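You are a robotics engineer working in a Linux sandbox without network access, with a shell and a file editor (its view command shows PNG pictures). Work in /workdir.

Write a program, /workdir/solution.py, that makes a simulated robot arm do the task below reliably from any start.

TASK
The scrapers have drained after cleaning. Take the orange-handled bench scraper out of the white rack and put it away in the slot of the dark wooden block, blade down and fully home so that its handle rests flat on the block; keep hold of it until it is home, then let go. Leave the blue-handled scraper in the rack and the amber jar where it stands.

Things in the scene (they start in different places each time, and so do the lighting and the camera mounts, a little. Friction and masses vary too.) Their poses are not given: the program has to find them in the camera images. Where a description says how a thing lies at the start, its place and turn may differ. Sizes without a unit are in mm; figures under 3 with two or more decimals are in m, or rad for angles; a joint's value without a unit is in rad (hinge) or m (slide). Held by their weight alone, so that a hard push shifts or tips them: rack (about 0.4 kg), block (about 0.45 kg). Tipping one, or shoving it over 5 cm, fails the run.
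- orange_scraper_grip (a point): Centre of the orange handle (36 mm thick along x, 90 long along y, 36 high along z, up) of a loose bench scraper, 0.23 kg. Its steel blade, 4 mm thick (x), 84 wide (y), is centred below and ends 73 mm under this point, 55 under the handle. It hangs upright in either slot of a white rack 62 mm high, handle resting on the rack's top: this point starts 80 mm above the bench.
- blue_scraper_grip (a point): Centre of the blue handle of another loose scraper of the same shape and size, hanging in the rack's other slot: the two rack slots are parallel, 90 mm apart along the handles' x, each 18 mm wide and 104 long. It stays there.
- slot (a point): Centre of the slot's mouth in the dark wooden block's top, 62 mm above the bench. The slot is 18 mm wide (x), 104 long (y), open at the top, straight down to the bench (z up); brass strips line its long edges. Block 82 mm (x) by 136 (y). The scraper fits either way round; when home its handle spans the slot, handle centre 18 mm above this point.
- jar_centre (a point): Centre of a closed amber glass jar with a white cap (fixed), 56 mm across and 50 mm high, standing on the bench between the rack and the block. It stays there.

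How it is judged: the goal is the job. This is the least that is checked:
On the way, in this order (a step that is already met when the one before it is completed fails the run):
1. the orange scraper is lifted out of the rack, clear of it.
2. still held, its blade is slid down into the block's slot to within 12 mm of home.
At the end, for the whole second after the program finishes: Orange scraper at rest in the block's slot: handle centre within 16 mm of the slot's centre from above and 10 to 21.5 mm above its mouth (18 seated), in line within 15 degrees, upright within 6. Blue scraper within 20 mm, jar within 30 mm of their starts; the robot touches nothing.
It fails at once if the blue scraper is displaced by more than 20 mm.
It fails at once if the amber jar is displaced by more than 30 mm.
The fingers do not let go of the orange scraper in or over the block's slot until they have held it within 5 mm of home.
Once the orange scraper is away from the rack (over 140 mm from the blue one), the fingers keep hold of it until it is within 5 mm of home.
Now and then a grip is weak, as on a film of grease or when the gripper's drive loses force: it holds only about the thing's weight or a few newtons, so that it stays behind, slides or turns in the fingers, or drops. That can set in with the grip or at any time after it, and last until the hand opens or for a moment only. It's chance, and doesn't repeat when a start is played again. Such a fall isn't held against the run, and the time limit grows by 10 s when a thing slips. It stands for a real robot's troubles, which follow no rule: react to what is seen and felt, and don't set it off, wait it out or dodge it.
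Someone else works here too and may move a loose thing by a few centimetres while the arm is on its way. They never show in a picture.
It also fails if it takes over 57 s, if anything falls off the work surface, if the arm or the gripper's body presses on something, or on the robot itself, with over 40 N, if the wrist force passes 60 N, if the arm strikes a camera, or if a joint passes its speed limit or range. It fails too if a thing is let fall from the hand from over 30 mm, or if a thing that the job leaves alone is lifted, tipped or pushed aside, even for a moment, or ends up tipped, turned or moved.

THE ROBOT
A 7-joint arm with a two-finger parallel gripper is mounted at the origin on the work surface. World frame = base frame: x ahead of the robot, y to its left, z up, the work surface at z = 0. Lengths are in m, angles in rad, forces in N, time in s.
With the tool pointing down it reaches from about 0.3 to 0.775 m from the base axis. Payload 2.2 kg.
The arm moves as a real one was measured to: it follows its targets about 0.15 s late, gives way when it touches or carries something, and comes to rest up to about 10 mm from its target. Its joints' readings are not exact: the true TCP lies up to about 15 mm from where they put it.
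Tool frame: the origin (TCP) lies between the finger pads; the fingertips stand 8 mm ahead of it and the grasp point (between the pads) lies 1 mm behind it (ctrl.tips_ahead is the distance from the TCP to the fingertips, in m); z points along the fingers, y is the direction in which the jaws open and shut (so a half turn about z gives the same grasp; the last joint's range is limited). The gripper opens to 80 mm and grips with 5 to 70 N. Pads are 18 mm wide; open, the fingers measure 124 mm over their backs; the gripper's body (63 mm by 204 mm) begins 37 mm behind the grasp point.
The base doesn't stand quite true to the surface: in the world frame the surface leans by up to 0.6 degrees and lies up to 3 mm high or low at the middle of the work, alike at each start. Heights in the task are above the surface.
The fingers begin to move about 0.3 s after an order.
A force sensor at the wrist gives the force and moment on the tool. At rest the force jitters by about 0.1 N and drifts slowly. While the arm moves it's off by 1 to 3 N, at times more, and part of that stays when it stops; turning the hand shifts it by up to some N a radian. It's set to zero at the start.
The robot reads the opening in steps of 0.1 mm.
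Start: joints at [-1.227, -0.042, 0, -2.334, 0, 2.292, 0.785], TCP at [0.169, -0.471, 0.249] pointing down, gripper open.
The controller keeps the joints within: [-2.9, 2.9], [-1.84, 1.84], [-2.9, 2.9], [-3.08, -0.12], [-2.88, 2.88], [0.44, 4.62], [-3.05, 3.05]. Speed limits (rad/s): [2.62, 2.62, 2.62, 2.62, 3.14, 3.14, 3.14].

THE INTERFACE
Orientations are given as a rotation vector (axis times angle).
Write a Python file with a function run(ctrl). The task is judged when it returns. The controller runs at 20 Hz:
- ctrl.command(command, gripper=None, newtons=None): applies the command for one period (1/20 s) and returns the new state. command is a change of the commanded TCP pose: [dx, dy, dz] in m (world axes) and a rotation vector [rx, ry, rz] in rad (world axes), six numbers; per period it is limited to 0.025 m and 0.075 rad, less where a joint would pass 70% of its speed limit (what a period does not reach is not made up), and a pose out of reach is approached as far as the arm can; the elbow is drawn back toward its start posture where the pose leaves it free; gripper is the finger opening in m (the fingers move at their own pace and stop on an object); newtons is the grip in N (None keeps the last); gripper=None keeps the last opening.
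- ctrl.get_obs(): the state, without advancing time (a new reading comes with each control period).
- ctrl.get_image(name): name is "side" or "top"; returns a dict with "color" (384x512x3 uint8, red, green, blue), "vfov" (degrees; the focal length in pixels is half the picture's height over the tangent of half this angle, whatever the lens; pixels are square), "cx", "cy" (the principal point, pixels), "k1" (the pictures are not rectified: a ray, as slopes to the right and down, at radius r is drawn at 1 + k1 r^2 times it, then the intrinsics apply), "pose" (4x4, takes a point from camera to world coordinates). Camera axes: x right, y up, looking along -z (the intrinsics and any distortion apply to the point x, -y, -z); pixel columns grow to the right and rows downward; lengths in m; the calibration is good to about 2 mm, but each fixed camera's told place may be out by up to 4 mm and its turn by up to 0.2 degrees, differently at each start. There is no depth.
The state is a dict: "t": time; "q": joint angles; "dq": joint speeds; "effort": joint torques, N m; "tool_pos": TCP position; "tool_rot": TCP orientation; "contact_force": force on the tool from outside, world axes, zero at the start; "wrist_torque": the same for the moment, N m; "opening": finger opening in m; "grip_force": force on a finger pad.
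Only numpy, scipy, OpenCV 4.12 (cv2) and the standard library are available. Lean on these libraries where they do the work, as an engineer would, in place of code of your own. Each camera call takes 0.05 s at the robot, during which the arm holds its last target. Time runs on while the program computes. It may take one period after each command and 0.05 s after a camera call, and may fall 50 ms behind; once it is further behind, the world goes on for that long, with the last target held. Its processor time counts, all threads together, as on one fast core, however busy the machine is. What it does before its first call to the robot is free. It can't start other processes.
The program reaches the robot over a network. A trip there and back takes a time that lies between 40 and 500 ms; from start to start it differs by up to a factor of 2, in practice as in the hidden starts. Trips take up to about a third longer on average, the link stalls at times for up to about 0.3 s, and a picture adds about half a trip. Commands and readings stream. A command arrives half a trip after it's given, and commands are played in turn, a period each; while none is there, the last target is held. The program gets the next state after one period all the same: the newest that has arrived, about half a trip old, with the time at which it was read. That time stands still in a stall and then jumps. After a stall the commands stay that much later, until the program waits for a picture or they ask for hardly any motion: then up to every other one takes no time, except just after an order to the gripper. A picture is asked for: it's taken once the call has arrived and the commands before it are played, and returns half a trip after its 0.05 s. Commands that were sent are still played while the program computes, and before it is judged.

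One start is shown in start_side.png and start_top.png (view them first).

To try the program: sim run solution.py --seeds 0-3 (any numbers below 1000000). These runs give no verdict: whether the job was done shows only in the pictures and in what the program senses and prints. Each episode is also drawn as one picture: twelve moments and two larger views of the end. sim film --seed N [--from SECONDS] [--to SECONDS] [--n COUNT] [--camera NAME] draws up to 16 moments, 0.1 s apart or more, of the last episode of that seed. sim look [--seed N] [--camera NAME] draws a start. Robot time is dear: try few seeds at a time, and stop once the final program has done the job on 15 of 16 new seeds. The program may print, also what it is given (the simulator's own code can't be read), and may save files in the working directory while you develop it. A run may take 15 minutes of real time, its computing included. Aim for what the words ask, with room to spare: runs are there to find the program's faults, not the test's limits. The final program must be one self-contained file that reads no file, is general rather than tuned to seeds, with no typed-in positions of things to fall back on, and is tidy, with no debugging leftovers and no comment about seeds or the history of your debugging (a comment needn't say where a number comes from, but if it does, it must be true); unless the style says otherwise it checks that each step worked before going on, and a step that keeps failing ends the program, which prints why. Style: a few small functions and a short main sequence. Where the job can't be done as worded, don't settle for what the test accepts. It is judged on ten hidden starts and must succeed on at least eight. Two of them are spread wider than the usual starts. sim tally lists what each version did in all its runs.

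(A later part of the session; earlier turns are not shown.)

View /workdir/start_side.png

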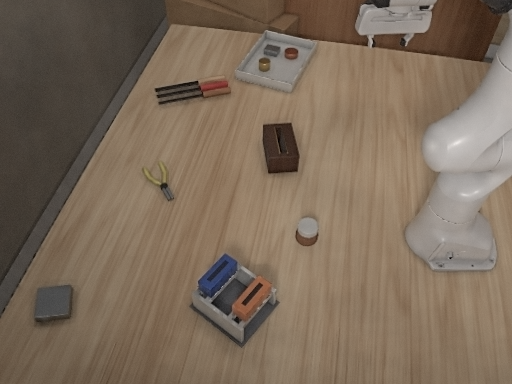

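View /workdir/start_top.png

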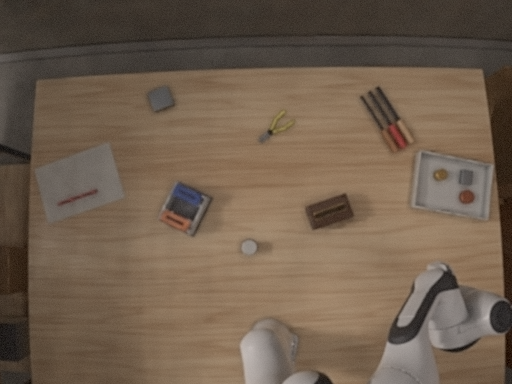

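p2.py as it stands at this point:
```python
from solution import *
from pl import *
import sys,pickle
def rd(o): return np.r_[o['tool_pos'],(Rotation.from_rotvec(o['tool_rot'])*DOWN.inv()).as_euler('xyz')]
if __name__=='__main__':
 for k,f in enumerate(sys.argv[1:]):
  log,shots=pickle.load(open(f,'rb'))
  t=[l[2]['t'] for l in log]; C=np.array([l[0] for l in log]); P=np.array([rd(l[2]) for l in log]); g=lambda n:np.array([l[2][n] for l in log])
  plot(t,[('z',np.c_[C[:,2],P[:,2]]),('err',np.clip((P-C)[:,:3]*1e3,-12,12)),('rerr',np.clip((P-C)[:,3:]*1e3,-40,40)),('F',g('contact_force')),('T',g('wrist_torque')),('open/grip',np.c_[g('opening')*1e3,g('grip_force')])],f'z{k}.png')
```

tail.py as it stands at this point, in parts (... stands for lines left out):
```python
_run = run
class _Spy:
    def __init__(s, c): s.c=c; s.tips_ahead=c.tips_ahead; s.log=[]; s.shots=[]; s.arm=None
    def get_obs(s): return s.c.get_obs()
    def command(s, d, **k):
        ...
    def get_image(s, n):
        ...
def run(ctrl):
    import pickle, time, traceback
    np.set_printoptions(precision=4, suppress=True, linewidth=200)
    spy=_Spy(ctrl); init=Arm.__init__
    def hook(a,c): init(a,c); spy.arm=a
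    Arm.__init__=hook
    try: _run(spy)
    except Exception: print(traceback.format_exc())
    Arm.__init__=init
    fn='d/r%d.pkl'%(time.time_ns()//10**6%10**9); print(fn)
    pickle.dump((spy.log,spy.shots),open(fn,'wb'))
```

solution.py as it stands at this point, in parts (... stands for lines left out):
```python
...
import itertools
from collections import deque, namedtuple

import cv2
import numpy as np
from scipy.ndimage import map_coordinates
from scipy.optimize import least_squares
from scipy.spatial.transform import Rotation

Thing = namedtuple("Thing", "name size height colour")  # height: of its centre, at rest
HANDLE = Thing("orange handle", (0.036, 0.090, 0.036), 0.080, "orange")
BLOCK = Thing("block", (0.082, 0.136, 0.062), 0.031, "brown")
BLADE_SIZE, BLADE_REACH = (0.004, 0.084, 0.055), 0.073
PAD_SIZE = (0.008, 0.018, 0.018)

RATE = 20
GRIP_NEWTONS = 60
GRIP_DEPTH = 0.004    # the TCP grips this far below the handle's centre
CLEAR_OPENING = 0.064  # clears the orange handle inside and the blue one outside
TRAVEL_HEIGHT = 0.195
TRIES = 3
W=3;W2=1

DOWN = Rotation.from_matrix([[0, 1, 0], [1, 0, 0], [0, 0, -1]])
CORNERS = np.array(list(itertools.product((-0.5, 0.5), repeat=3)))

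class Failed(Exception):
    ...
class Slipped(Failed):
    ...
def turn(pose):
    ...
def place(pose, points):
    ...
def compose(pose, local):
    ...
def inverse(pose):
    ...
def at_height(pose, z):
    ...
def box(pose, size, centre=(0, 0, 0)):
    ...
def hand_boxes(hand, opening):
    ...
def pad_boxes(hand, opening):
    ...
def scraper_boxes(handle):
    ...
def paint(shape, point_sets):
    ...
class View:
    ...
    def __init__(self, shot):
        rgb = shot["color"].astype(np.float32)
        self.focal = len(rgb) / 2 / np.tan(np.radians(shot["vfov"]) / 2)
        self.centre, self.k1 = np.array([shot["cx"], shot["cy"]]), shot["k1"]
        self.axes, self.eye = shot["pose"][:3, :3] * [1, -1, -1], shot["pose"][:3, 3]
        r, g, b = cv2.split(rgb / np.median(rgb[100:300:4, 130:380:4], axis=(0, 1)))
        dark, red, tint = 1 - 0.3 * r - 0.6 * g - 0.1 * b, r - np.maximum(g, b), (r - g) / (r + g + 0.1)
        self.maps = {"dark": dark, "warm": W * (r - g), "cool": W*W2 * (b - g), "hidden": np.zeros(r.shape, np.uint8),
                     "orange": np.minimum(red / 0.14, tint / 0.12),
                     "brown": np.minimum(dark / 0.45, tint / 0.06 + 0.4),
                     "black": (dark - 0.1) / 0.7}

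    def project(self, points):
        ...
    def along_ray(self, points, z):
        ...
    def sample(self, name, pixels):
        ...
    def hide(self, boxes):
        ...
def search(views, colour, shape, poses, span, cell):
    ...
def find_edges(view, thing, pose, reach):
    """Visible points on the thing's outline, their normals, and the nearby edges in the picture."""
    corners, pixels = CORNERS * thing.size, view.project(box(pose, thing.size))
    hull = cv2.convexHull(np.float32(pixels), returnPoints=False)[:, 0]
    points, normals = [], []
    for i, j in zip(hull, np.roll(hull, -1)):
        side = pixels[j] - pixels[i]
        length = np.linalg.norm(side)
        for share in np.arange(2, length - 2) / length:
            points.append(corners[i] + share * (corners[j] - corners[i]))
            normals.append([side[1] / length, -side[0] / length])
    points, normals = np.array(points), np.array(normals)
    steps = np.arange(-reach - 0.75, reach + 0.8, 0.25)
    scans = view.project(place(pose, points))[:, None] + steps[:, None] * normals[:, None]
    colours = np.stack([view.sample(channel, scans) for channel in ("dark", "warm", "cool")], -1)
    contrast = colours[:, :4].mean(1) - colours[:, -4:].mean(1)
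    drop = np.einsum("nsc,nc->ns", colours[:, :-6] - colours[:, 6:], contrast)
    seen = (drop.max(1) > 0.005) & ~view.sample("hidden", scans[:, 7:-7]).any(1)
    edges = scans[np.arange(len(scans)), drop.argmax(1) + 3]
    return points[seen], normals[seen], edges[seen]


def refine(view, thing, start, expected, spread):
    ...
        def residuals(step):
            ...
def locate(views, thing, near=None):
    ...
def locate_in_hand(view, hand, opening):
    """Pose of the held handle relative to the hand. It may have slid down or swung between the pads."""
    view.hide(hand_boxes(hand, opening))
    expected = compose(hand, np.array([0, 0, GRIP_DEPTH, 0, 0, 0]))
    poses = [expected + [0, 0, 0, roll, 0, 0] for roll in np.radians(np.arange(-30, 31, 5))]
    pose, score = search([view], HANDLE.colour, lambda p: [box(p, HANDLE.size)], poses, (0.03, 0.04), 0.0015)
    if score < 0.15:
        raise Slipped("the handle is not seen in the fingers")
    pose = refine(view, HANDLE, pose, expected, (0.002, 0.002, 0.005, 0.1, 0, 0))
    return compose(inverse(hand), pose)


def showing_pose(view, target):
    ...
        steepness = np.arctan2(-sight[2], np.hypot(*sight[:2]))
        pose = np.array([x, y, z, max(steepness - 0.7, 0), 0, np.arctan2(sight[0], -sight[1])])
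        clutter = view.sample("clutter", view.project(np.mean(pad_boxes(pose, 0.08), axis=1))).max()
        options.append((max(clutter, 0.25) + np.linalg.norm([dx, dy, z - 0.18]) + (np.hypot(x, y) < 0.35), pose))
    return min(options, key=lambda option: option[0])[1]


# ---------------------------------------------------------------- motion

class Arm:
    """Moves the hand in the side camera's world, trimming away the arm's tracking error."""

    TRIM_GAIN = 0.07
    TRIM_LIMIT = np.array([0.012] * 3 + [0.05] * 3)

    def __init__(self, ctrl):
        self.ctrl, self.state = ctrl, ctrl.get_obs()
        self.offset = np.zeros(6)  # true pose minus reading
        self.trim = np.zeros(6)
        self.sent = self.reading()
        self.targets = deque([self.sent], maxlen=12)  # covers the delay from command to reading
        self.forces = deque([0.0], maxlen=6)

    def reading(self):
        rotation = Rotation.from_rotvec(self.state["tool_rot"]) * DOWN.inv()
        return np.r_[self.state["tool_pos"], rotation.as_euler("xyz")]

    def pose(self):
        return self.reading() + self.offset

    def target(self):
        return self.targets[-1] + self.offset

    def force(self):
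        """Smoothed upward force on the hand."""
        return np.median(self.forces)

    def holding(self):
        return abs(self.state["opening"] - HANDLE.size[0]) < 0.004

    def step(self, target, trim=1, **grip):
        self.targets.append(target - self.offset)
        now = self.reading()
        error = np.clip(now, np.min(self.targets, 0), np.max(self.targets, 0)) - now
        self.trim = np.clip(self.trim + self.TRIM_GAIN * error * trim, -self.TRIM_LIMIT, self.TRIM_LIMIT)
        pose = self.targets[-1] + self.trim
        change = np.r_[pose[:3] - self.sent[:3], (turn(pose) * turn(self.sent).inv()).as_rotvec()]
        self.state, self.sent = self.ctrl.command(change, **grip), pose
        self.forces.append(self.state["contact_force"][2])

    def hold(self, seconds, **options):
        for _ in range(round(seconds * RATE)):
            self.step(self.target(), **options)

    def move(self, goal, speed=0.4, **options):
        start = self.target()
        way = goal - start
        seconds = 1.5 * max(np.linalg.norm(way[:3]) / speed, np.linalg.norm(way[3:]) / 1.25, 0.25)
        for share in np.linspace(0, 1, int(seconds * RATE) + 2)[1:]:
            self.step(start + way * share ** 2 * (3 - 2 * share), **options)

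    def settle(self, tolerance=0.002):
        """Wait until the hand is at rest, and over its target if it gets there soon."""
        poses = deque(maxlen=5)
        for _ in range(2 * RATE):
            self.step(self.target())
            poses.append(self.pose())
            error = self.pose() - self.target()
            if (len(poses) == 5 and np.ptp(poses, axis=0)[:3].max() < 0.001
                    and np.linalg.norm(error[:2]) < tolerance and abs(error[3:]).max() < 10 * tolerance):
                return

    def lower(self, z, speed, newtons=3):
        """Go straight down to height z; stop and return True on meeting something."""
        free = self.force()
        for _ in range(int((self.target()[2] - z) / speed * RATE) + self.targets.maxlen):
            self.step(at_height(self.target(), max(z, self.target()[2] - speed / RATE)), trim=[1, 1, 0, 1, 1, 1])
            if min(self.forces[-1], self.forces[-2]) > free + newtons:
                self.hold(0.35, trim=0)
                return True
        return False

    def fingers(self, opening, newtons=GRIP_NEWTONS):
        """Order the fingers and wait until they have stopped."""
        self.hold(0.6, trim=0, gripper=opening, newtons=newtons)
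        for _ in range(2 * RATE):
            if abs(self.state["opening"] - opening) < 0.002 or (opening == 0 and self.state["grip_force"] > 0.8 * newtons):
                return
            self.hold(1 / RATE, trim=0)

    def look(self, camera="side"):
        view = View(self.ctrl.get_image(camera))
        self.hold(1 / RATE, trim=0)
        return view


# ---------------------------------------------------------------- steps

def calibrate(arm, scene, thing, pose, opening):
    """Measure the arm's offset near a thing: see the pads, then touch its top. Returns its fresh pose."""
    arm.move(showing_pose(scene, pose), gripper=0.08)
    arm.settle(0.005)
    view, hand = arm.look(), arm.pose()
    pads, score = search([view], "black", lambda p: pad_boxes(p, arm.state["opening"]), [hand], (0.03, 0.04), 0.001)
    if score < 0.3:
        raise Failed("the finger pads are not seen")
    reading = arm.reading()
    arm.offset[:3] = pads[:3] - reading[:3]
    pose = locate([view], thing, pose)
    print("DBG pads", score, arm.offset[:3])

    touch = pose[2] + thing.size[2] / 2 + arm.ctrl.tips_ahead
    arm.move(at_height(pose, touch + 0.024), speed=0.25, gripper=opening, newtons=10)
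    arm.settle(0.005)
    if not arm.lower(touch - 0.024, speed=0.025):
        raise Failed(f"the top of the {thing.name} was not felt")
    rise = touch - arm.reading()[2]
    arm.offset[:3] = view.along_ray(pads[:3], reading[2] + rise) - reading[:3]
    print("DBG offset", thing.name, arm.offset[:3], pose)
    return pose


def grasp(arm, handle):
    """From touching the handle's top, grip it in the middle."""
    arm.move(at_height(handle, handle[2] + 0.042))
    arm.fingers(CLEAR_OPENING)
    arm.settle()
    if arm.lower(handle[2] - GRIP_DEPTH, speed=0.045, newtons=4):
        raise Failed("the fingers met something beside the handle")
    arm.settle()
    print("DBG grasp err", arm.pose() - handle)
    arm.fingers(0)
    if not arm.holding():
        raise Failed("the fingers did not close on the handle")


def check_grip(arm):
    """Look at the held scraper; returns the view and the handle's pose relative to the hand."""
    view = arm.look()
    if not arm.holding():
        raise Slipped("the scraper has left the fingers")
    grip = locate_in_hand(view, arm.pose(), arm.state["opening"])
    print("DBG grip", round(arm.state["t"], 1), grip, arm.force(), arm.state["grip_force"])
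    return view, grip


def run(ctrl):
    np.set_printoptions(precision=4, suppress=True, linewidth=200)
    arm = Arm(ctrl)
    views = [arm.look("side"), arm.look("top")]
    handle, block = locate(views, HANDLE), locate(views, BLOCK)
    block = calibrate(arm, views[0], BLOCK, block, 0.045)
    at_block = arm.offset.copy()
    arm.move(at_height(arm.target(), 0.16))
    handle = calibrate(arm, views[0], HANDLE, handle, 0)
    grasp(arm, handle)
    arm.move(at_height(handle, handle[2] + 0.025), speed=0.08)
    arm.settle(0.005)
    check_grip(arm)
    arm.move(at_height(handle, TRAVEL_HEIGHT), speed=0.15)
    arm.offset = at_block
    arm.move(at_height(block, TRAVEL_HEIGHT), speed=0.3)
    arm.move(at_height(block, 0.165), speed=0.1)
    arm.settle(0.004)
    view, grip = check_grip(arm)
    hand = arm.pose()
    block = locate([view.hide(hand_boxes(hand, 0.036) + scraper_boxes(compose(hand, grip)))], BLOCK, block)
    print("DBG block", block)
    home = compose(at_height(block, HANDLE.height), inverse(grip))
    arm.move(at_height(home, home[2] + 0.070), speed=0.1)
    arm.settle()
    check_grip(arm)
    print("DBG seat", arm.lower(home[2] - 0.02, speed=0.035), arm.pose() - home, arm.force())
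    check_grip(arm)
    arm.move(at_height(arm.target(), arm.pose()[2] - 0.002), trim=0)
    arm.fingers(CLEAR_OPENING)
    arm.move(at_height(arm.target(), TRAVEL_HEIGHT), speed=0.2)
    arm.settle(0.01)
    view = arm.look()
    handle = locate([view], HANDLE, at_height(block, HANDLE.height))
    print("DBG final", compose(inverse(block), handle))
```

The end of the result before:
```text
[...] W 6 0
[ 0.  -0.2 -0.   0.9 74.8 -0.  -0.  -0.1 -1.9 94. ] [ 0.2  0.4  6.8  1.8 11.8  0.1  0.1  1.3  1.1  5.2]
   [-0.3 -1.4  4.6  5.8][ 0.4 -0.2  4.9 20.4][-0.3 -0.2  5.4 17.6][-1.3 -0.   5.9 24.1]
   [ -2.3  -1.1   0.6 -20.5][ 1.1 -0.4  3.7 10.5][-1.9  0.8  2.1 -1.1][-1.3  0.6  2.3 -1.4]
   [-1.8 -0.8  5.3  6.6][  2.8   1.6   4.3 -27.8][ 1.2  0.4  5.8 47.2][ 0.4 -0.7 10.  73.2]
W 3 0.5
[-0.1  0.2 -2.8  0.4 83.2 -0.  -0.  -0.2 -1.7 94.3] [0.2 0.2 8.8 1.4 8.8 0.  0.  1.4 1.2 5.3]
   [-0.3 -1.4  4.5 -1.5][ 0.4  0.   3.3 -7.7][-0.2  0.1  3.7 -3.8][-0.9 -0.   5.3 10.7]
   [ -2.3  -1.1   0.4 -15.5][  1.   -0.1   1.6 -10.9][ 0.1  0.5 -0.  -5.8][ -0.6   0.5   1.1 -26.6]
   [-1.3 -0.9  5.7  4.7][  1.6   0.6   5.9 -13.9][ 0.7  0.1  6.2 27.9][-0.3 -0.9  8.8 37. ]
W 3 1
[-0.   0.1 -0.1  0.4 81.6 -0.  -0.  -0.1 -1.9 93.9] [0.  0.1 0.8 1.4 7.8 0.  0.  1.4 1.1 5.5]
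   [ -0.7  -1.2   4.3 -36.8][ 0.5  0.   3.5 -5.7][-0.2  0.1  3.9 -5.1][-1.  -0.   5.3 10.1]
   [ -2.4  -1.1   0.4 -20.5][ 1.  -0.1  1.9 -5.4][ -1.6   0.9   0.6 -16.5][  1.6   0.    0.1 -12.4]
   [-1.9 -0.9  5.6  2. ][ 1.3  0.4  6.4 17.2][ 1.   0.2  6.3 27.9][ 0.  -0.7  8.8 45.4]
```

```bash
cd /workdir; python3 - <<'E'
s=open('solution.py').read()
s=s.replace('"warm": W * (r - g), "cool": W*W2 * (b - g),','"warm": 3 * (r - g),').replace('("dark", "warm", "cool")','("dark", "warm")').replace("\nW=3;W2=1","")
s=s.replace('''"name size height colour")  # height: of its centre, at rest''','''"name size height colour bevel")  # height: of its centre, at rest''')
s=s.replace('0.080, "orange")','0.080, "orange", 0.0015)').replace('0.031, "brown")','0.031, "brown", 0)')
s=s.replace('''    corners, pixels = CORNERS * thing.size, view.project(box(pose, thing.size))
''','''    corners = CORNERS * np.subtract(thing.size, thing.bevel)
    pixels = view.project(place(pose, corners))
''')
a=s.index('# ---------------------------------------------------------------- motion')
s=s[:a]+'''# ---------------------------------------------------------------- motion

class Arm:
    """Moves the hand in the side camera's world, making up for the arm's tracking error."""

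    TRIM_GAIN = 0.07
    TRIM_LIMIT = np.array([0.010] * 3 + [0.04] * 3)

    def __init__(self, ctrl):
        self.ctrl, self.state = ctrl, ctrl.get_obs()
        self.offset = np.zeros(6)  # true pose minus reading
        self.trim, self.rising, self.loaded = np.zeros(6), 0.0, False
        self.sent = self.reading()
        self.targets = deque([self.sent], maxlen=12)  # covers the delay from command to reading
        self.forces = deque([0.0], maxlen=6)

    def reading(self):
        rotation = Rotation.from_rotvec(self.state["tool_rot"]) * DOWN.inv()
        return np.r_[self.state["tool_pos"], rotation.as_euler("xyz")]

    def pose(self):
        return self.reading() + self.offset

    def target(self):
        return self.targets[-1] + self.offset

    def force(self):
        """Smoothed upward force on the hand."""
        return np.median(self.forces)

    def holding(self):
        return abs(self.state["opening"] - HANDLE.size[0]) < 0.004

    def friction_lean(self):
        """Joint friction swings the hand outward while it rises and inward while it sinks: lean against it."""
        x, y, z, _, _, yaw = self.targets[-1]
        climb = z - self.targets[-2][2]
        if abs(climb) > 1e-5:
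            self.rising += 0.4 * (np.sign(climb) - self.rising)
        out = np.arctan2(y, x)
        return self.rising * np.array([-0.0035 * np.cos(out), -0.0035 * np.sin(out), 0.003,
                                       -0.012 * np.sin(out - yaw), 0.012 * np.cos(out - yaw), 0])

    def step(self, target, trim=0, **grip):
        """One control period. trim: the axes on which the tracking error is integrated."""
        self.targets.append(target - self.offset)
        now = self.reading()
        error = np.clip(now, np.min(self.targets, 0), np.max(self.targets, 0)) - now
        self.trim = np.clip(self.trim + self.TRIM_GAIN * error * trim, -self.TRIM_LIMIT, self.TRIM_LIMIT)
        pose = self.targets[-1] + self.trim + self.friction_lean()
        change = np.r_[pose[:3] - self.sent[:3], (turn(pose) * turn(self.sent).inv()).as_rotvec()]
        self.state, self.sent = self.ctrl.command(change, **grip), pose
        self.forces.append(self.state["contact_force"][2])
        if self.loaded and not self.holding():
            raise Slipped("the scraper has left the fingers")

    def hold(self, seconds, **options):
        for _ in range(round(seconds * RATE)):
            self.step(self.target(), **options)

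    def move(self, goal, speed=0.4, **grip):
        start = self.target()
        way = goal - start
        seconds = 1.5 * max(np.linalg.norm(way[:3]) / speed, np.linalg.norm(way[3:]) / 1.4, 0.25)
        for share in np.linspace(0, 1, int(seconds * RATE) + 2)[1:]:
            self.step(start + way * share ** 2 * (3 - 2 * share), **grip)

    def settle(self, tolerance=np.inf):
        """Wait, two seconds at most, until the hand is at rest within tolerance of its target."""
        poses = deque(maxlen=6)
        for _ in range(2 * RATE):
            off = abs(self.pose() - self.target()) > tolerance * np.array([1, 1, 1.5, 10, 10, 15])
            poses.append(self.pose()[:3])
            if len(poses) == poses.maxlen and np.ptp(poses, axis=0).max() < 0.0015 and not off.any():
                return
            self.step(self.target(), trim=off.any())

    def lower(self, z, speed, newtons=3):
        """Go straight down to height z; stop and return True on meeting something."""
        limit = self.force() + newtons
        while self.targets[0][2] + self.offset[2] > z + 1e-6 or self.target()[2] > z + 1e-6:
            self.step(at_height(self.target(), max(z, self.target()[2] - speed / RATE)), trim=[1, 1, 0, 1, 1, 1])
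            if min(self.forces[-1], self.forces[-2]) > limit:
                self.hold(0.35)
                if self.force() > limit:
                    return True
        return False

    def fingers(self, opening):
        """Order the fingers and wait until they are there or have closed on something."""
        self.loaded = False
        self.hold(0.5, gripper=opening, newtons=GRIP_NEWTONS)
        for _ in range(RATE):
            gripping = opening == 0 and self.state["grip_force"] > GRIP_NEWTONS / 2
            if gripping or abs(self.state["opening"] - opening) < 0.002:
                return
            self.hold(1 / RATE)

    def look(self, camera="side"):
        shot = self.ctrl.get_image(camera)
        self.state = self.ctrl.get_obs()
        return View(shot)


# ---------------------------------------------------------------- steps

def calibrate(arm, scene, thing, pose, opening):
    """Measure the arm's offset near a thing: see the pads, then touch its top. Returns its fresh pose."""
    arm.move(showing_pose(scene, pose), gripper=0.08)
    arm.settle()
    view, reading = arm.look(), arm.reading()
    pads, score = search([view], "black", lambda p: pad_boxes(p, arm.state["opening"]),
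                         [arm.pose()], (0.03, 0.04), 0.001)
    if score < 0.3:
        raise Failed("the finger pads are not seen")
    arm.offset[:3] = pads[:3] - reading[:3]
    pose = locate([view], thing, pose)

    touch = pose[2] + thing.size[2] / 2 + arm.ctrl.tips_ahead
    arm.move(at_height(pose, touch + 0.024), speed=0.2, gripper=opening)
    arm.settle()
    if not arm.lower(touch - 0.03, speed=0.02):
        raise Failed(f"the top of the {thing.name} was not felt")
    arm.offset[:3] = view.along_ray(pads[:3], reading[2] + touch - arm.reading()[2]) - reading[:3]
    print("DBG offset", thing.name, arm.offset[:3], pose, score)
    return pose


def held_pose(arm):
    """Look at the held scraper. Returns the view, less hand and scraper, and the handle's pose in the hand."""
    view, hand, opening = arm.look(), arm.pose(), arm.state["opening"]
    grip = locate_in_hand(view, hand, opening)
    print("DBG grip", round(arm.state["t"], 1), grip[:4], round(arm.force(), 1), round(arm.state["grip_force"], 1))
    return view.hide(hand_boxes(hand, opening) + scraper_boxes(compose(hand, grip))), grip


def pick(arm, handle):
    """Grip the handle and lift it, with the blade still in its slot, to see that it comes along."""
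    arm.move(at_height(handle, handle[2] + 0.045), speed=0.2)
    arm.fingers(CLEAR_OPENING)
    if arm.lower(handle[2] - GRIP_DEPTH, speed=0.04, newtons=4):
        raise Slipped("the fingers met something on the way down")
    arm.settle(0.0015)
    print("DBG grasp err", arm.pose() - handle)
    arm.fingers(0)
    arm.loaded = True
    arm.move(at_height(handle, handle[2] + 0.025), speed=0.07)
    arm.settle()
    _, grip = held_pose(arm)
    if grip[2] < GRIP_DEPTH - 0.005 or abs(grip[3]) > 0.1 or arm.state["grip_force"] < GRIP_NEWTONS / 2:
        arm.lower(handle[2] - GRIP_DEPTH, speed=0.04)
        raise Slipped("the grip is weak")


def aim(arm, block, clearance):
    """Line the blade up with the slot as both are seen now, and go down to clearance above the mouth."""
    arm.settle()
    view, grip = held_pose(arm)
    block = locate([view], BLOCK, block)
    home = compose(at_height(block, HANDLE.height), inverse(grip))
    arm.move(at_height(home, arm.target()[2]), speed=0.1)
    arm.lower(home[2] + BLADE_SIZE[2] + clearance, speed=0.05)
    print("DBG aim", block[[0, 1, 5]], arm.pose() - home)
    return block, home


def insert(arm, block):
    """Slide the blade into the slot until the handle is felt and seen to rest on the block."""
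    for _ in range(TRIES):
        block, home = aim(arm, block, 0.02)
        block, home = aim(arm, block, 0.008)
        arm.settle(0.002)
        felt = arm.lower(home[2] - 0.03, speed=0.03)
        print("DBG seat", felt, arm.pose() - home, arm.force())
        if felt and arm.pose()[2] < home[2] + 0.02:
            arm.hold(0.6, newtons=SEAT_NEWTONS)
            _, grip = held_pose(arm)
            miss = compose(inverse(at_height(block, HANDLE.height)), compose(arm.pose(), grip))
            print("DBG miss", miss, arm.pose() - home)
            if (abs(miss[:4]) < [0.01, 0.013, 0.004, 0.09]).all():
                return block
        print("The scraper did not go home; lifting it to aim again.")
        arm.move(at_height(arm.target(), TRAVEL_HEIGHT), speed=0.12, newtons=GRIP_NEWTONS)
    raise Failed("the scraper does not go home in the slot")


def let_go(arm):
    """Stop pressing, open the fingers and rise clear."""
    arm.loaded = False
    arm.move(at_height(arm.target(), max(arm.target()[2], arm.pose()[2] - 0.003)))
    arm.fingers(CLEAR_OPENING)
    arm.move(at_height(arm.target(), TRAVEL_HEIGHT), speed=0.2)
    arm.settle()


def in_slot(handle, block):
    return (abs(compose(inverse(block), handle)[:2]) < [0.011, 0.014]).all()


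def put_away(arm):
    scene = [arm.look("side"), arm.look("top")]
    handle, block = locate(scene, HANDLE), locate(scene, BLOCK)
    block = calibrate(arm, scene[0], BLOCK, block, opening=0.045)
    at_block = arm.offset.copy()
    arm.move(at_height(arm.target(), 0.15))
    handle = calibrate(arm, scene[0], HANDLE, handle, opening=0)
    at_rack = arm.offset.copy()

    for _ in range(TRIES):
        try:
            arm.offset = at_block if in_slot(handle, block) else at_rack
            pick(arm, handle)
            arm.move(at_height(handle, TRAVEL_HEIGHT), speed=0.15)
            arm.offset = at_block
            arm.move(at_height(block, TRAVEL_HEIGHT), speed=0.3)
            block = insert(arm, block)
            let_go(arm)
            handle = locate([arm.look()], HANDLE, at_height(block, HANDLE.height))
            print("DBG final", compose(inverse(block), handle))
            if in_slot(handle, block):
                return
        except Slipped as why:
            print(f"Taking hold again: {why}.")
            let_go(arm)
            handle = locate([arm.look()], HANDLE, at_height(arm.pose(), HANDLE.height) * [1, 1, 1, 0, 0, 1])
    raise Failed("the scraper keeps slipping")


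def run(ctrl):
    try:
        put_away(Arm(ctrl))
        print("The orange scraper is home in the block.")
    except Failed as why:
        print(f"Stopped: {why}.")
'''
s=s.replace("GRIP_NEWTONS = 60\n","GRIP_NEWTONS = 60\nSEAT_NEWTONS = 12      # light enough for the handle to swivel flat when pressed on the block\n")
open('solution.py','w').write(s)
t=open('tail.py').read()
t=t.replace("    Arm.__init__=init\n",'''    Arm.__init__=init
    try:
        BL=HANDLE._replace(colour='blue',name='blue'); vs=[View(spy.shots[i][1]) for i in (0,1,-1)]
        for v,i in zip(vs,(0,1,-1)):
            c=spy.shots[i][1]['color'].astype(np.float32); v.maps['blue']=(c[...,2]-c[...,0])/30; v.maps['warm']=(c[...,2]-c[...,0])/60
        b0=locate(vs[:2],BL); print('blue moved',((locate(vs[2:],BL,b0)-b0)*1e3)[[0,1,5]].round(1))
    except Exception as e: print('blue?',e)
''')
open('tail.py','w').write(t)
E
cat solution.py tail.py > dev.py; sim run dev.py --seeds 1,4,5,6 || sim run dev.py --seeds 4-7
```

```text
seed 1: ran (41.33 s, 0.99 s of it while the program computed)
  peaks (forces smoothed over 0.04 s; joint_speed as a share of its limit): {'wrist_N': 15.08, 'joint_speed': 0.34}
  printed:
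    DBG offset block [-0.0012  0.0093 -0.0042] [ 0.5347 -0.3339  0.031   0.     -0.     -0.4262] 0.5577325820922852
    DBG offset orange handle [-0.0054  0.0027 -0.0078] [0.5393 0.1989 0.08   0.     0.     0.4393] 0.5912128686904907
    DBG grasp err [ 0.0011  0.0007 -0.0044  0.0027 -0.0042 -0.0003]
    DBG grip 21.3 [-0.002  -0.0005  0.0056  0.0144] -2.2 59.9
    DBG grip 26.1 [-0.0006 -0.0004  0.0034 -0.0276] -2.7 59.8
    DBG aim [ 0.5358 -0.3346 -0.4185] [-0.0023  0.0019  0.0694  0.012   0.0269  0.0015]
    DBG grip 28.8 [-0.0004 -0.0004  0.0042 -0.0163] -2.4 59.8
    DBG aim [ 0.5357 -0.3349 -0.4222] [ 0.0021 -0.002   0.0571  0.0033  0.0095  0.0048]
    DBG seat True [ 0.001  -0.0009 -0.0006 -0.0039 -0.0014  0.0002] 10.175067933855672
    DBG grip 36.4 [-0.0008 -0.0005  0.0034 -0.0006] 12.4 12.0
    DBG miss [ 0.0011 -0.0005 -0.0013  0.0132 -0.0027 -0.0005] [ 0.0012 -0.001  -0.0006 -0.0025 -0.0027 -0.0005]
    DBG final [ 0.0001  0.0019  0.049   0.     -0.     -0.0031]
    The orange scraper is home in the block.
    blue moved [ 0.1 -0.4  6.8]
    d/r219276432.pkl
seed 4: ran (40.02 s, 1.02 s of it while the program computed)
  peaks (forces smoothed over 0.04 s; joint_speed as a share of its limit): {'wrist_N': 15.52, 'joint_speed': 0.46}
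  printed:
    DBG offset block [-0.0035  0.0116 -0.0052] [ 0.5955 -0.1225  0.031   0.     -0.      0.5616] 0.5575478672981262
    DBG offset orange handle [-0.0041  0.004  -0.0094] [ 0.6402  0.2429  0.08    0.      0.     -0.4308] 0.5859293937683105
    DBG grasp err [ 0.0008  0.0003 -0.0059  0.0025 -0.0036 -0.0029]
    DBG grip 22.1 [-0.0025 -0.0011  0.0007 -0.0169] -2.3 59.9
    DBG grip 26.1 [ 0.0002 -0.0004  0.0057  0.0389] -2.4 59.9
    DBG aim [ 0.5961 -0.1229  0.565 ] [-0.0032  0.0009  0.0695  0.0007 -0.005   0.0129]
    DBG grip 29.0 [ 0.0007 -0.0004  0.0052 -0.004 ] -2.3 59.9
    DBG aim [ 0.5963 -0.1234  0.56  ] [-0.0001 -0.0005  0.0571 -0.036   0.0036  0.0176]
    DBG seat True [ 0.002  -0.0003 -0.0002 -0.0043 -0.0064  0.0026] 5.743023296674402
    DBG grip 35.0 [-0.0015 -0.0001  0.007   0.0383] 10.7 12.0
    DBG miss [-0.0003 -0.0013  0.0008  0.0362 -0.0084  0.0028] [ 0.0025 -0.0003 -0.0009 -0.0062 -0.0084  0.0028]
    DBG final [-0.0007 -0.0013  0.049   0.      0.     -0.0041]
    The orange scraper is home in the block.
    blue moved [ 0.1 -0.3  4.1]
    d/r219270000.pkl
seed 5: ran (40.46 s, 0.97 s of it while the program computed)
  peaks (forces smoothed over 0.04 s; joint_speed as a share of its limit): {'wrist_N': 10.89, 'joint_speed': 0.64}
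  printed:
    DBG offset block [-0.0013  0.0104 -0.0049] [ 0.6008 -0.2412  0.031   0.     -0.     -0.1278] 0.5164094567298889
    DBG offset orange handle [-0.0027  0.0004 -0.0075] [ 0.5204  0.1895  0.08    0.      0.     -0.2359] 0.5742957592010498
    DBG grasp err [ 0.001   0.0003 -0.0054 -0.002  -0.0047 -0.0004]
    DBG grip 21.3 [-0.0011 -0.0004  0.0032  0.0175] -2.9 59.9
    DBG grip 25.6 [ 0.0002 -0.0002  0.0057  0.0245] -2.8 59.9
    DBG aim [ 0.6014 -0.2416 -0.1199] [-0.0021  0.0005  0.0692  0.0072  0.0162  0.0097]
    DBG grip 28.3 [-0.0007 -0.0005  0.0046  0.006 ] -2.9 59.9
    DBG aim [ 0.6013 -0.2423 -0.1239] [ 0.0007 -0.0009  0.0577 -0.0083  0.0039  0.0061]
    DBG seat True [ 0.0014 -0.0008 -0.0008 -0.0031 -0.0038 -0.0018] 6.658014039063442
    DBG grip 35.7 [-0.0004 -0.0004  0.0051  0.006 ] 9.6 12.0
    DBG miss [ 0.002  -0.0006 -0.0003 -0.0036 -0.0045 -0.0016] [ 0.0017 -0.0009 -0.0008 -0.0036 -0.0045 -0.0016]
    DBG final [ 0.0054  0.0007  0.049  -0.     -0.     -0.065 ]
    The orange scraper is home in the block.
    blue moved [-0.   0.  -0.7]
    d/r219273203.pkl
seed 6: ran (41.42 s, 1.13 s of it while the program computed)
  peaks (forces smoothed over 0.04 s; joint_speed as a share of its limit): {'wrist_N': 12.95, 'joint_speed': 0.36}
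  printed:
    DBG offset block [-0.0009  0.0074 -0.0055] [ 0.638  -0.2255  0.031   0.      0.     -0.5439] 0.4965744614601135
    DBG offset orange handle [-0.0037  0.     -0.0074] [ 0.5323  0.1739  0.08   -0.      0.     -0.1355] 0.48276597261428833
    DBG grasp err [ 0.0009 -0.0001 -0.0059 -0.0034 -0.0071  0.004 ]
    DBG grip 22.4 [-0.001  -0.0003  0.0038 -0.0071] -2.4 59.9
    DBG grip 26.6 [-0.0007 -0.0015  0.007  -0.0221] -2.3 59.9
    DBG aim [ 0.6384 -0.226  -0.5456] [-0.0011  0.0013  0.0705  0.0043  0.022  -0.0036]
    DBG grip 29.1 [-0.0015 -0.0021  0.0055  0.0055] -2.6 59.9
    DBG aim [ 0.6384 -0.2264 -0.5401] [ 0.0004 -0.0006  0.0575  0.0099  0.0076  0.019 ]
    DBG seat True [ 0.0014 -0.0007 -0.0006 -0.0011 -0.0044 -0.0008] 9.495810987310339
    DBG grip 36.7 [-0.0004 -0.0006  0.004  -0.0124] 11.5 12.0
    DBG miss [ 0.0029  0.0016 -0.0022 -0.0178 -0.0047 -0.0012] [ 0.0016 -0.0008 -0.0007  0.     -0.0047 -0.0012]
    DBG final [ 0.0037  0.0006  0.049   0.     -0.     -0.0174]
    The orange scraper is home in the block.
    blue moved [-0.1 -0.  -4.1]
    d/r219274688.pkl
seed 1 drawn, picture: /workdir/pics/film_26_1.png
seed 4 drawn, picture: /workdir/pics/film_26_4.png
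seed 5 drawn, picture: /workdir/pics/film_26_5.png
seed 6 drawn, picture: /workdir/pics/film_26_6.png
4 run
```

```bash
cd /workdir; python3 p2.py d/r219276432.pkl
```

View /workdir/z0.png

View /workdir/pics/film_26_5.png

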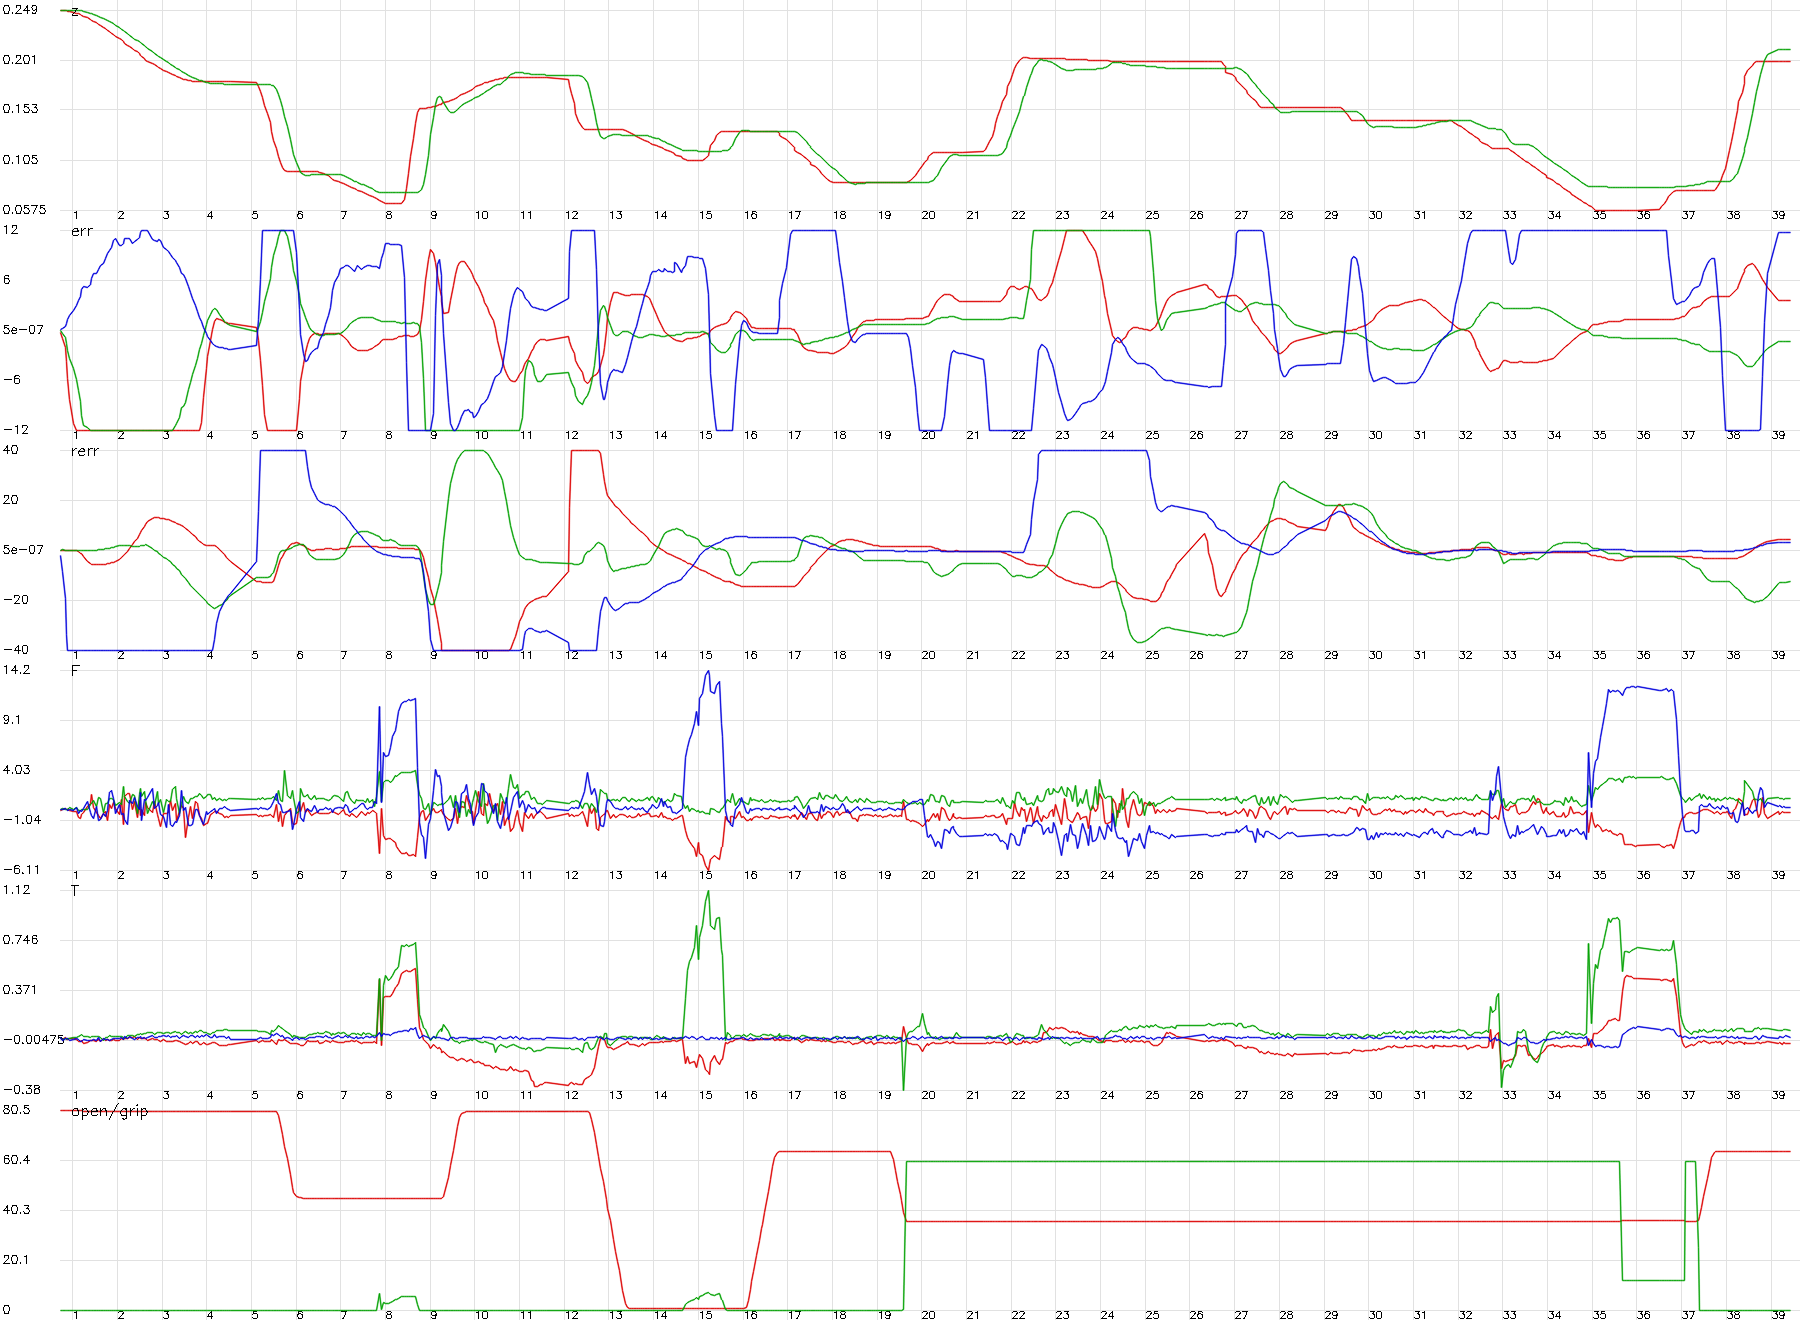

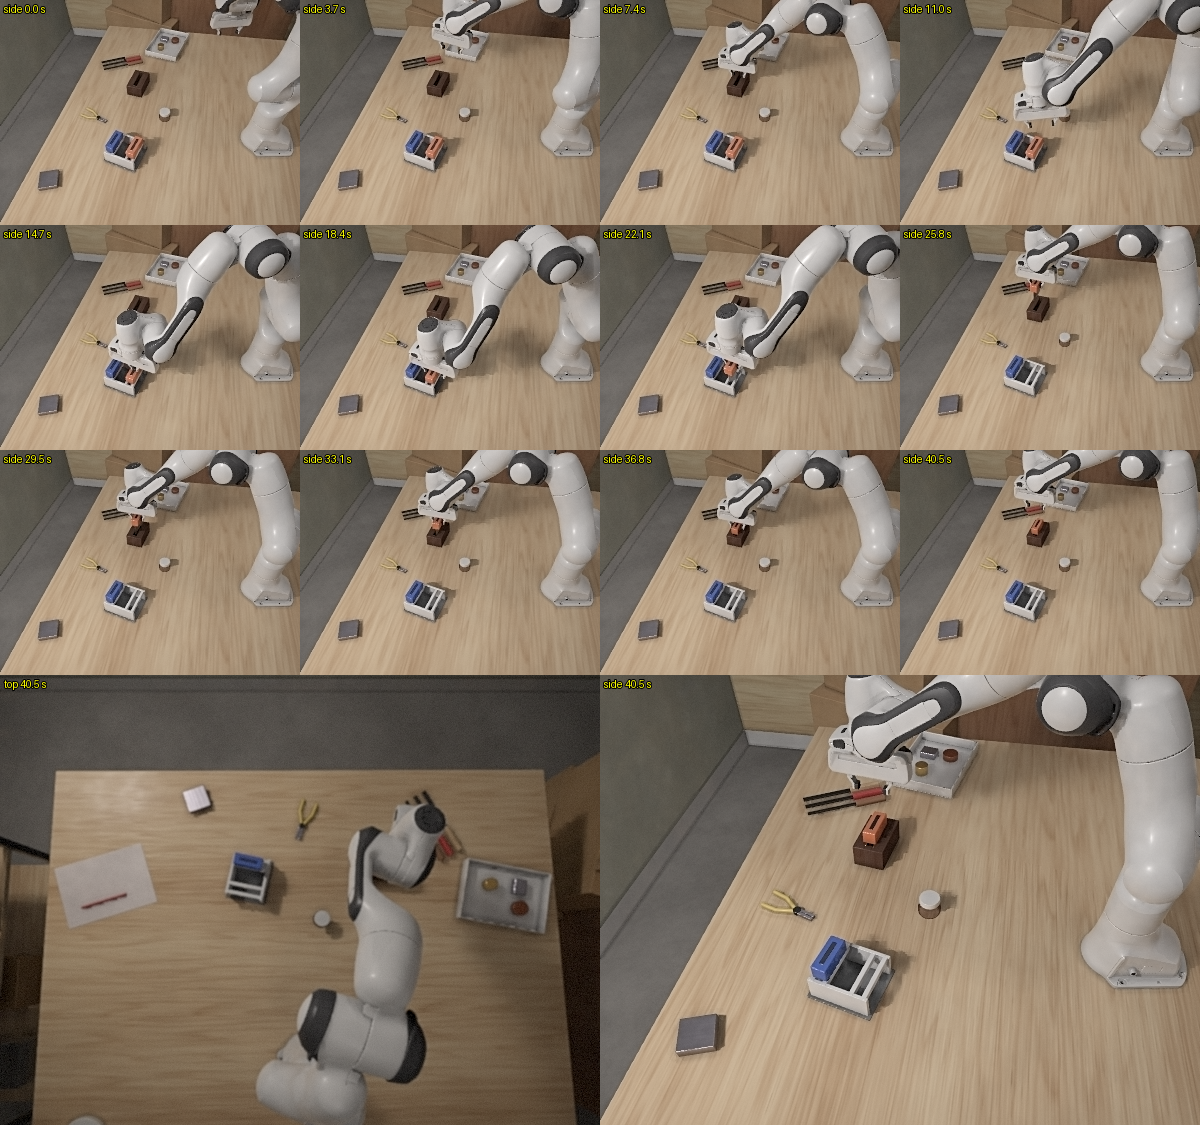

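```bash
cd /workdir; python3 - <<'E'
s=open('solution.py').read()
def rep(a,b):
    global s
    assert s.count(a)==1,a
    s=s.replace(a,b)
def between(a,b,c):
    global s
    i=s.index(a); j=s.index(b,i); s=s[:i]+c+s[j:]
rep("np.sin(out), 0.003,","np.sin(out), 0.001,")
between("    def settle(","    def fingers(",'''    def settle(self):
        """Wait, two seconds at most, until the hand is at rest."""
        places = deque(maxlen=6)
        for _ in range(2 * RATE):
            self.step(self.target())
            places.append(self.state["tool_pos"])
            if len(places) == places.maxlen and np.ptp(places, axis=0).max() < 0.0015:
                return

    def lower(self, z, speed, newtons=3):
        """Go straight down to height z, slower while off line. Stops and returns True on meeting something."""
        limit, waited = self.force() + newtons, 0
        while waited < 8:
            pace = np.interp(np.linalg.norm((self.pose() - self.target())[:2]), (0.0025, 0.005), (1, 0.4))
            height = max(z, self.target()[2] - pace * speed / RATE)
            waited += height == z
            self.step(at_height(self.target(), height), trim=height > z)
            if min(self.forces[-1], self.forces[-2]) > limit:
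                self.hold(0.35)
                if self.force() > limit:
                    return True
        return False

''')
rep('''trim=0, **grip):
        """One control period. trim: the axes on which the tracking error is integrated."""''','''trim=False, **grip):
        """One control period. With trim, the tracking error is integrated."""''')
rep("TRIM_GAIN = 0.07","TRIM_GAIN = np.array([0.07, 0.07, 0, 0.07, 0.07, 0.07])")
rep('''    arm.settle(0.0015)
''','')
rep('''    pose = refine(view, HANDLE, pose, expected, (0.002, 0.002, 0.005, 0.1, 0, 0))
    return compose(inverse(hand), pose)''','''    pose = refine(view, HANDLE, pose, expected, (0.002, 0.002, 0.005, 0.1, 0, 0))
    if abs(compose(inverse(hand), pose)[3]) < 0.06:  # within the noise of the fit
        pose = refine(view, HANDLE, np.r_[pose[:3], hand[3:]], expected, (0.002, 0.002, 0.005, 0, 0, 0))
    return compose(inverse(hand), pose)''')
rep("grip[2] < GRIP_DEPTH - 0.005","grip[2] < GRIP_DEPTH - 0.007")
between("def aim(","        felt = arm.lower(home",'''def aim(arm, block):
    """Line the blade up over the slot as both are seen now. Returns the block's pose and the hand's when home."""
    for _ in range(TRIES):
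        arm.settle()
        view, grip = held_pose(arm)
        block = locate([view], BLOCK, block)
        home = compose(at_height(block, HANDLE.height), inverse(grip))
        change = home - arm.target()
        arm.move(at_height(home, home[2] + BLADE_SIZE[2] + 0.035), speed=0.1)
        print("DBG aim", block[[0, 1, 5]], change)
        if np.linalg.norm(change[:2]) < 0.008 and abs(change[3]) < 0.1:
            break
    return block, home


def insert(arm, block):
    """Slide the blade into the slot until the handle is felt and seen to rest on the block."""
    for _ in range(TRIES):
        block, home = aim(arm, block)
''')
rep("TRAVEL_HEIGHT = 0.195","TRAVEL_HEIGHT = 0.19")
open('solution.py','w').write(s)
E
cat solution.py tail.py > dev.py; sim run dev.py --seeds 7-12 > o.txt; grep -v drawn o.txt
cat > ent.py <<'E'
from p2 import *
import re
np.set_printoptions(precision=1,suppress=True,linewidth=200)
for f in re.findall(r'd/r\d+.pkl',open('o.txt').read()):
    log,_=pickle.load(open(f,'rb')); P=np.array([rd(l[2])+l[1] for l in log]); T=np.array([l[0]+l[1] for l in log]); op=np.array([l[2]['opening'] for l in log]); F=np.array([l[2]['contact_force'] for l in log])
    held=abs(op-.036)<.001
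    out=f
    for name,m in (('grasp',(abs(op-.064)<.001)&(P[:,2]<.108)&(P[:,1]>0)),('lift',held&(P[:,2]<.135)&(P[:,1]>0)&(P[:,2]>.07)&(np.cumsum(held)>5)),('entry',held&(P[:,2]<.136)&(P[:,2]>.085)&(P[:,1]<0))):
        if not m.any(): continue
        e=np.array([compose(inverse(t),compose(p,np.array([0,0,-.07*(name!='grasp'),0,0,0])))[:2] for p,t in zip(P[m],T[m])])
        out+=f' {name} {abs(e).max(0)*1e3} dF{np.ptp(F[m],axis=0)}'
    print(out)
E
python3 ent.py
```

```text
seed 7: ran (34.79 s, 0.68 s of it while the program computed)
  peaks (forces smoothed over 0.04 s; joint_speed as a share of its limit): {'wrist_N': 16.44, 'joint_speed': 0.48}
  printed:
    DBG offset block [ 0.0008  0.0072 -0.0038] [ 0.5432 -0.2863  0.031   0.      0.      0.5976] 0.3936116397380829
    DBG offset orange handle [-0.0026  0.0039 -0.0084] [ 0.6078  0.1867  0.08    0.      0.     -0.2453] 0.6079145669937134
    DBG grasp err [-0.0005  0.     -0.0037 -0.0064 -0.002  -0.0022]
    DBG grip 20.6 [-0.0016  0.0002  0.0007 -0.    ] -2.4 59.9
    DBG grip 25.1 [-0.0013  0.0008  0.0021 -0.    ] -2.4 59.9
    DBG aim [ 0.5435 -0.2865  0.5973] [ 0.0019 -0.0001 -0.1121  0.      0.     -0.0003]
    DBG seat True [ 0.0016 -0.0005 -0.0012 -0.0069 -0.0041  0.0027] 9.926696910483976
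    DBG grip 30.4 [-0.0013  0.0009  0.0015 -0.    ] 11.6 12.0
    DBG miss [ 0.0012 -0.0012 -0.0022 -0.0069 -0.0046  0.0037] [ 0.0017 -0.0004 -0.0016 -0.0069 -0.0046  0.0037]
    DBG final [ 0.0023  0.0021  0.049  -0.      0.     -0.0069]
    The orange scraper is home in the block.
    blue moved [ 0.   0.2 -1.2]
    d/r219406984.pkl
seed 8: ran (33.91 s, 0.71 s of it while the program computed)
  peaks (forces smoothed over 0.04 s; joint_speed as a share of its limit): {'wrist_N': 11.07, 'joint_speed': 0.55}; upsets: ['block was moved 16 mm at 3.4 s']
  printed:
    DBG offset block [-0.0034 -0.0018 -0.0043] [ 0.4885 -0.149   0.031   0.      0.     -0.2987] 0.36794960498809814
    DBG offset orange handle [-0.0059 -0.0072 -0.0084] [ 0.4647  0.2765  0.08   -0.     -0.      0.2838] 0.4653162360191345
    DBG grasp err [-0.0014 -0.0006 -0.0031  0.0026  0.0016  0.001 ]
    DBG grip 19.6 [-0.      0.0005  0.0021 -0.    ] -1.9 60.0
    DBG grip 24.0 [-0.0006 -0.0003  0.0036 -0.    ] -2.1 60.0
    DBG aim [ 0.489  -0.1493 -0.3011] [ 0.0011 -0.0002 -0.1136  0.      0.     -0.0025]
    DBG seat True [-0.0003  0.0004 -0.0047  0.004  -0.009  -0.001 ] 5.435426855905938
    DBG grip 29.3 [-0.0019 -0.0019  0.009   0.    ] 7.2 14.8
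    DBG miss [-0.0009 -0.0014 -0.0013  0.0073 -0.013  -0.0029] [ 0.0006  0.0001 -0.0066  0.0073 -0.013  -0.0029]
    DBG final [-0.0017 -0.0005  0.049   0.     -0.     -0.0124]
    The orange scraper is home in the block.
    blue moved [-0.  -0.2  4.1]
    d/r219424297.pkl
seed 9: ran (33.55 s, 0.72 s of it while the program computed)
  peaks (forces smoothed over 0.04 s; joint_speed as a share of its limit): {'wrist_N': 13.59, 'joint_speed': 0.37}; upsets: ['block was moved 22 mm at 3.4 s']
  printed:
    DBG offset block [-0.0022  0.0143 -0.0058] [ 0.5904 -0.0611  0.031   0.     -0.     -0.2125] 0.484882116317749
    DBG offset orange handle [-0.0043  0.0079 -0.0096] [ 0.5574  0.3048  0.08   -0.     -0.      0.3177] 0.4733702838420868
    DBG grasp err [-0.0004  0.0005 -0.003   0.0015  0.0034  0.0012]
    DBG grip 19.7 [-0.0009 -0.0005  0.0053  0.    ] -2.9 59.8
    DBG grip 23.7 [-0.0004 -0.0003  0.0036  0.    ] -3.0 59.8
    DBG aim [ 0.5908 -0.0615 -0.2125] [ 0.0009 -0.0002 -0.1136  0.     -0.      0.    ]
    DBG seat True [-0.0006 -0.0001 -0.0002  0.0005 -0.0018 -0.0004] 7.596062803553703
    DBG grip 29.1 [ 0.0003 -0.0003  0.0053  0.    ] 11.1 12.0
    DBG miss [ 0.0004 -0.0002  0.0015  0.     -0.0032 -0.0003] [-0.0003 -0.0002 -0.0002  0.     -0.0032 -0.0003]
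    DBG final [ 0.0054 -0.0006  0.049   0.     -0.     -0.008 ]
    The orange scraper is home in the block.
    blue moved [-0.1  0.2 -3.6]
    d/r219405457.pkl
seed 10: ran (35.0 s, 0.75 s of it while the program computed)
  peaks (forces smoothed over 0.04 s; joint_speed as a share of its limit): {'wrist_N': 16.03, 'joint_speed': 0.45}
  printed:
    DBG offset block [-0.0034  0.0171 -0.0052] [ 0.6086 -0.2146  0.031   0.     -0.     -0.4212] 0.3813576400279999
    DBG offset orange handle [-0.0041  0.0082 -0.0086] [ 0.6636  0.1527  0.08    0.      0.     -0.319 ] 0.4096521735191345
    DBG grasp err [-0.0005 -0.0003 -0.003  -0.0034  0.0007  0.0002]
    DBG grip 21.2 [-0.0024 -0.001   0.0004 -0.    ] -2.5 60.0
    DBG grip 25.1 [-0.0006 -0.0004  0.0036  0.    ] -2.3 60.0
    DBG aim [ 0.6092 -0.215  -0.4126] [ 0.0013 -0.0002 -0.1136  0.     -0.      0.0086]
    DBG seat True [ 0.0016 -0.0002  0.0013  0.0042 -0.0075  0.0039] 9.859901863497594
    DBG grip 30.4 [-0.0007 -0.0007  0.0046 -0.    ] 15.2 12.0
    DBG miss [ 0.0019  0.0002  0.002   0.0064 -0.0098  0.003 ] [ 0.0021 -0.0004  0.001   0.0064 -0.0098  0.003 ]
    DBG final [ 0.0022 -0.0012  0.049   0.     -0.      0.0019]
    The orange scraper is home in the block.
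    blue moved [ 0.2 -0.1 -1.4]
    d/r219405780.pkl
seed 11: ran (37.78 s, 0.72 s of it while the program computed)
  peaks (forces smoothed over 0.04 s; joint_speed as a share of its limit): {'wrist_N': 13.7, 'joint_speed': 0.45}
  printed:
    DBG offset block [ 0.001   0.0053 -0.005 ] [ 0.5939 -0.1912  0.031   0.      0.      0.1979] 0.4017985463142395
    DBG offset orange handle [-0.0016 -0.0025 -0.0099] [ 0.5497  0.3357  0.08    0.      0.     -0.4919] 0.41195276379585266
    DBG grasp err [ 0.0003 -0.0001  0.0001 -0.0015 -0.0015 -0.001 ]
    DBG grip 22.7 [-0.0009 -0.0004  0.0024  0.    ] -2.3 59.9
    DBG grip 27.5 [ 0.0002 -0.      0.0046  0.    ] -2.4 59.9
    DBG aim [ 0.5963 -0.1927  0.2007] [ 0.0022 -0.0015 -0.1146  0.      0.      0.0028]
    DBG seat True [ 0.0016 -0.0009  0.0006 -0.0047 -0.0038  0.0096] 6.502654849937679
    DBG grip 32.8 [-0.0005 -0.0002  0.0054  0.    ] 13.1 12.0
    DBG miss [ 0.001  -0.0015  0.0009 -0.0044 -0.0061  0.0082] [ 0.0019 -0.001   0.0002 -0.0044 -0.0061  0.0082]
    DBG final [ 0.0009 -0.0015  0.049   0.     -0.     -0.008 ]
    The orange scraper is home in the block.
    blue moved [-0.1 -0.1 -0.8]
    d/r219481311.pkl
seed 12: ran (35.26 s, 0.7 s of it while the program computed)
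  peaks (forces smoothed over 0.04 s; joint_speed as a share of its limit): {'wrist_N': 15.74, 'joint_speed': 0.42}
  printed:
    DBG offset block [ 0.0019  0.0089 -0.0049] [ 0.6075 -0.2587  0.031   0.      0.     -0.0294] 0.5219335556030273
    DBG offset orange handle [-0.0032  0.0068 -0.0097] [ 0.6606  0.2344  0.08    0.      0.     -0.3299] 0.6181634068489075
    DBG grasp err [-0.0002 -0.0007 -0.0039 -0.0096 -0.0045  0.0018]
    DBG grip 20.9 [-0.0006  0.      0.0028 -0.    ] -2.7 59.9
    DBG grip 25.3 [ 0.0009  0.0005  0.0024 -0.    ] -2.5 59.9
    DBG aim [ 0.6076 -0.2589 -0.0319] [-0.0009 -0.0007 -0.1124  0.      0.     -0.0025]
    DBG seat True [ 0.0007  0.0001 -0.0012  0.0024 -0.0023  0.0003] 7.262061485896845
    DBG grip 30.6 [-0.0002  0.0003  0.0018 -0.    ] 14.0 12.0
    DBG miss [-0.0004 -0.     -0.0026  0.0025 -0.0028  0.0013] [ 0.0008  0.0001 -0.002   0.0025 -0.0028  0.0013]
    DBG final [ 0.0067  0.0019  0.049   0.     -0.     -0.1986]
    The orange scraper is home in the block.
    blue moved [-0.   0.1  3.2]
    d/r219475778.pkl
6 run
d/r219406984.pkl grasp [0.7 0.1] dF[1.1 1.2 1.7] lift [3.3 1.6] dF[1.9 1.7 4.3] entry [0.7 0.6] dF[1.4 1.6 1.4]
d/r219424297.pkl grasp [2.2 0.7] dF[0.8 1.7 1.1] lift [5.1 1. ] dF[1.5 1.4 3.3] entry [1.1 0.3] dF[1.2 1.4 1.1]
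d/r219405457.pkl grasp [0.3 0.6] dF[0.9 1.4 1.4] lift [3.7 1.1] dF[1.9 2.5 4.9] entry [0.4 1.4] dF[1.4 1.3 1.8]
d/r219405780.pkl grasp [0.6 0.6] dF[0.9 1.1 1.8] lift [3.8 1.5] dF[1.5 1.6 5.2] entry [0.4 1.1] dF[0.9 1.  1.6]
d/r219481311.pkl grasp [0.6 0.6] dF[1.4 1.  1. ] lift [3.  3.8] dF[2.4 2.5 4. ] entry [1.2 2.3] dF[1.3 1.  1.2]
d/r219475778.pkl grasp [0.4 0.9] dF[1.4 1.3 1.5] lift [3.9 1.6] dF[1.5 3.3 4.6] entry [0.6 0.6] dF[1.5 1.  1.7]
```

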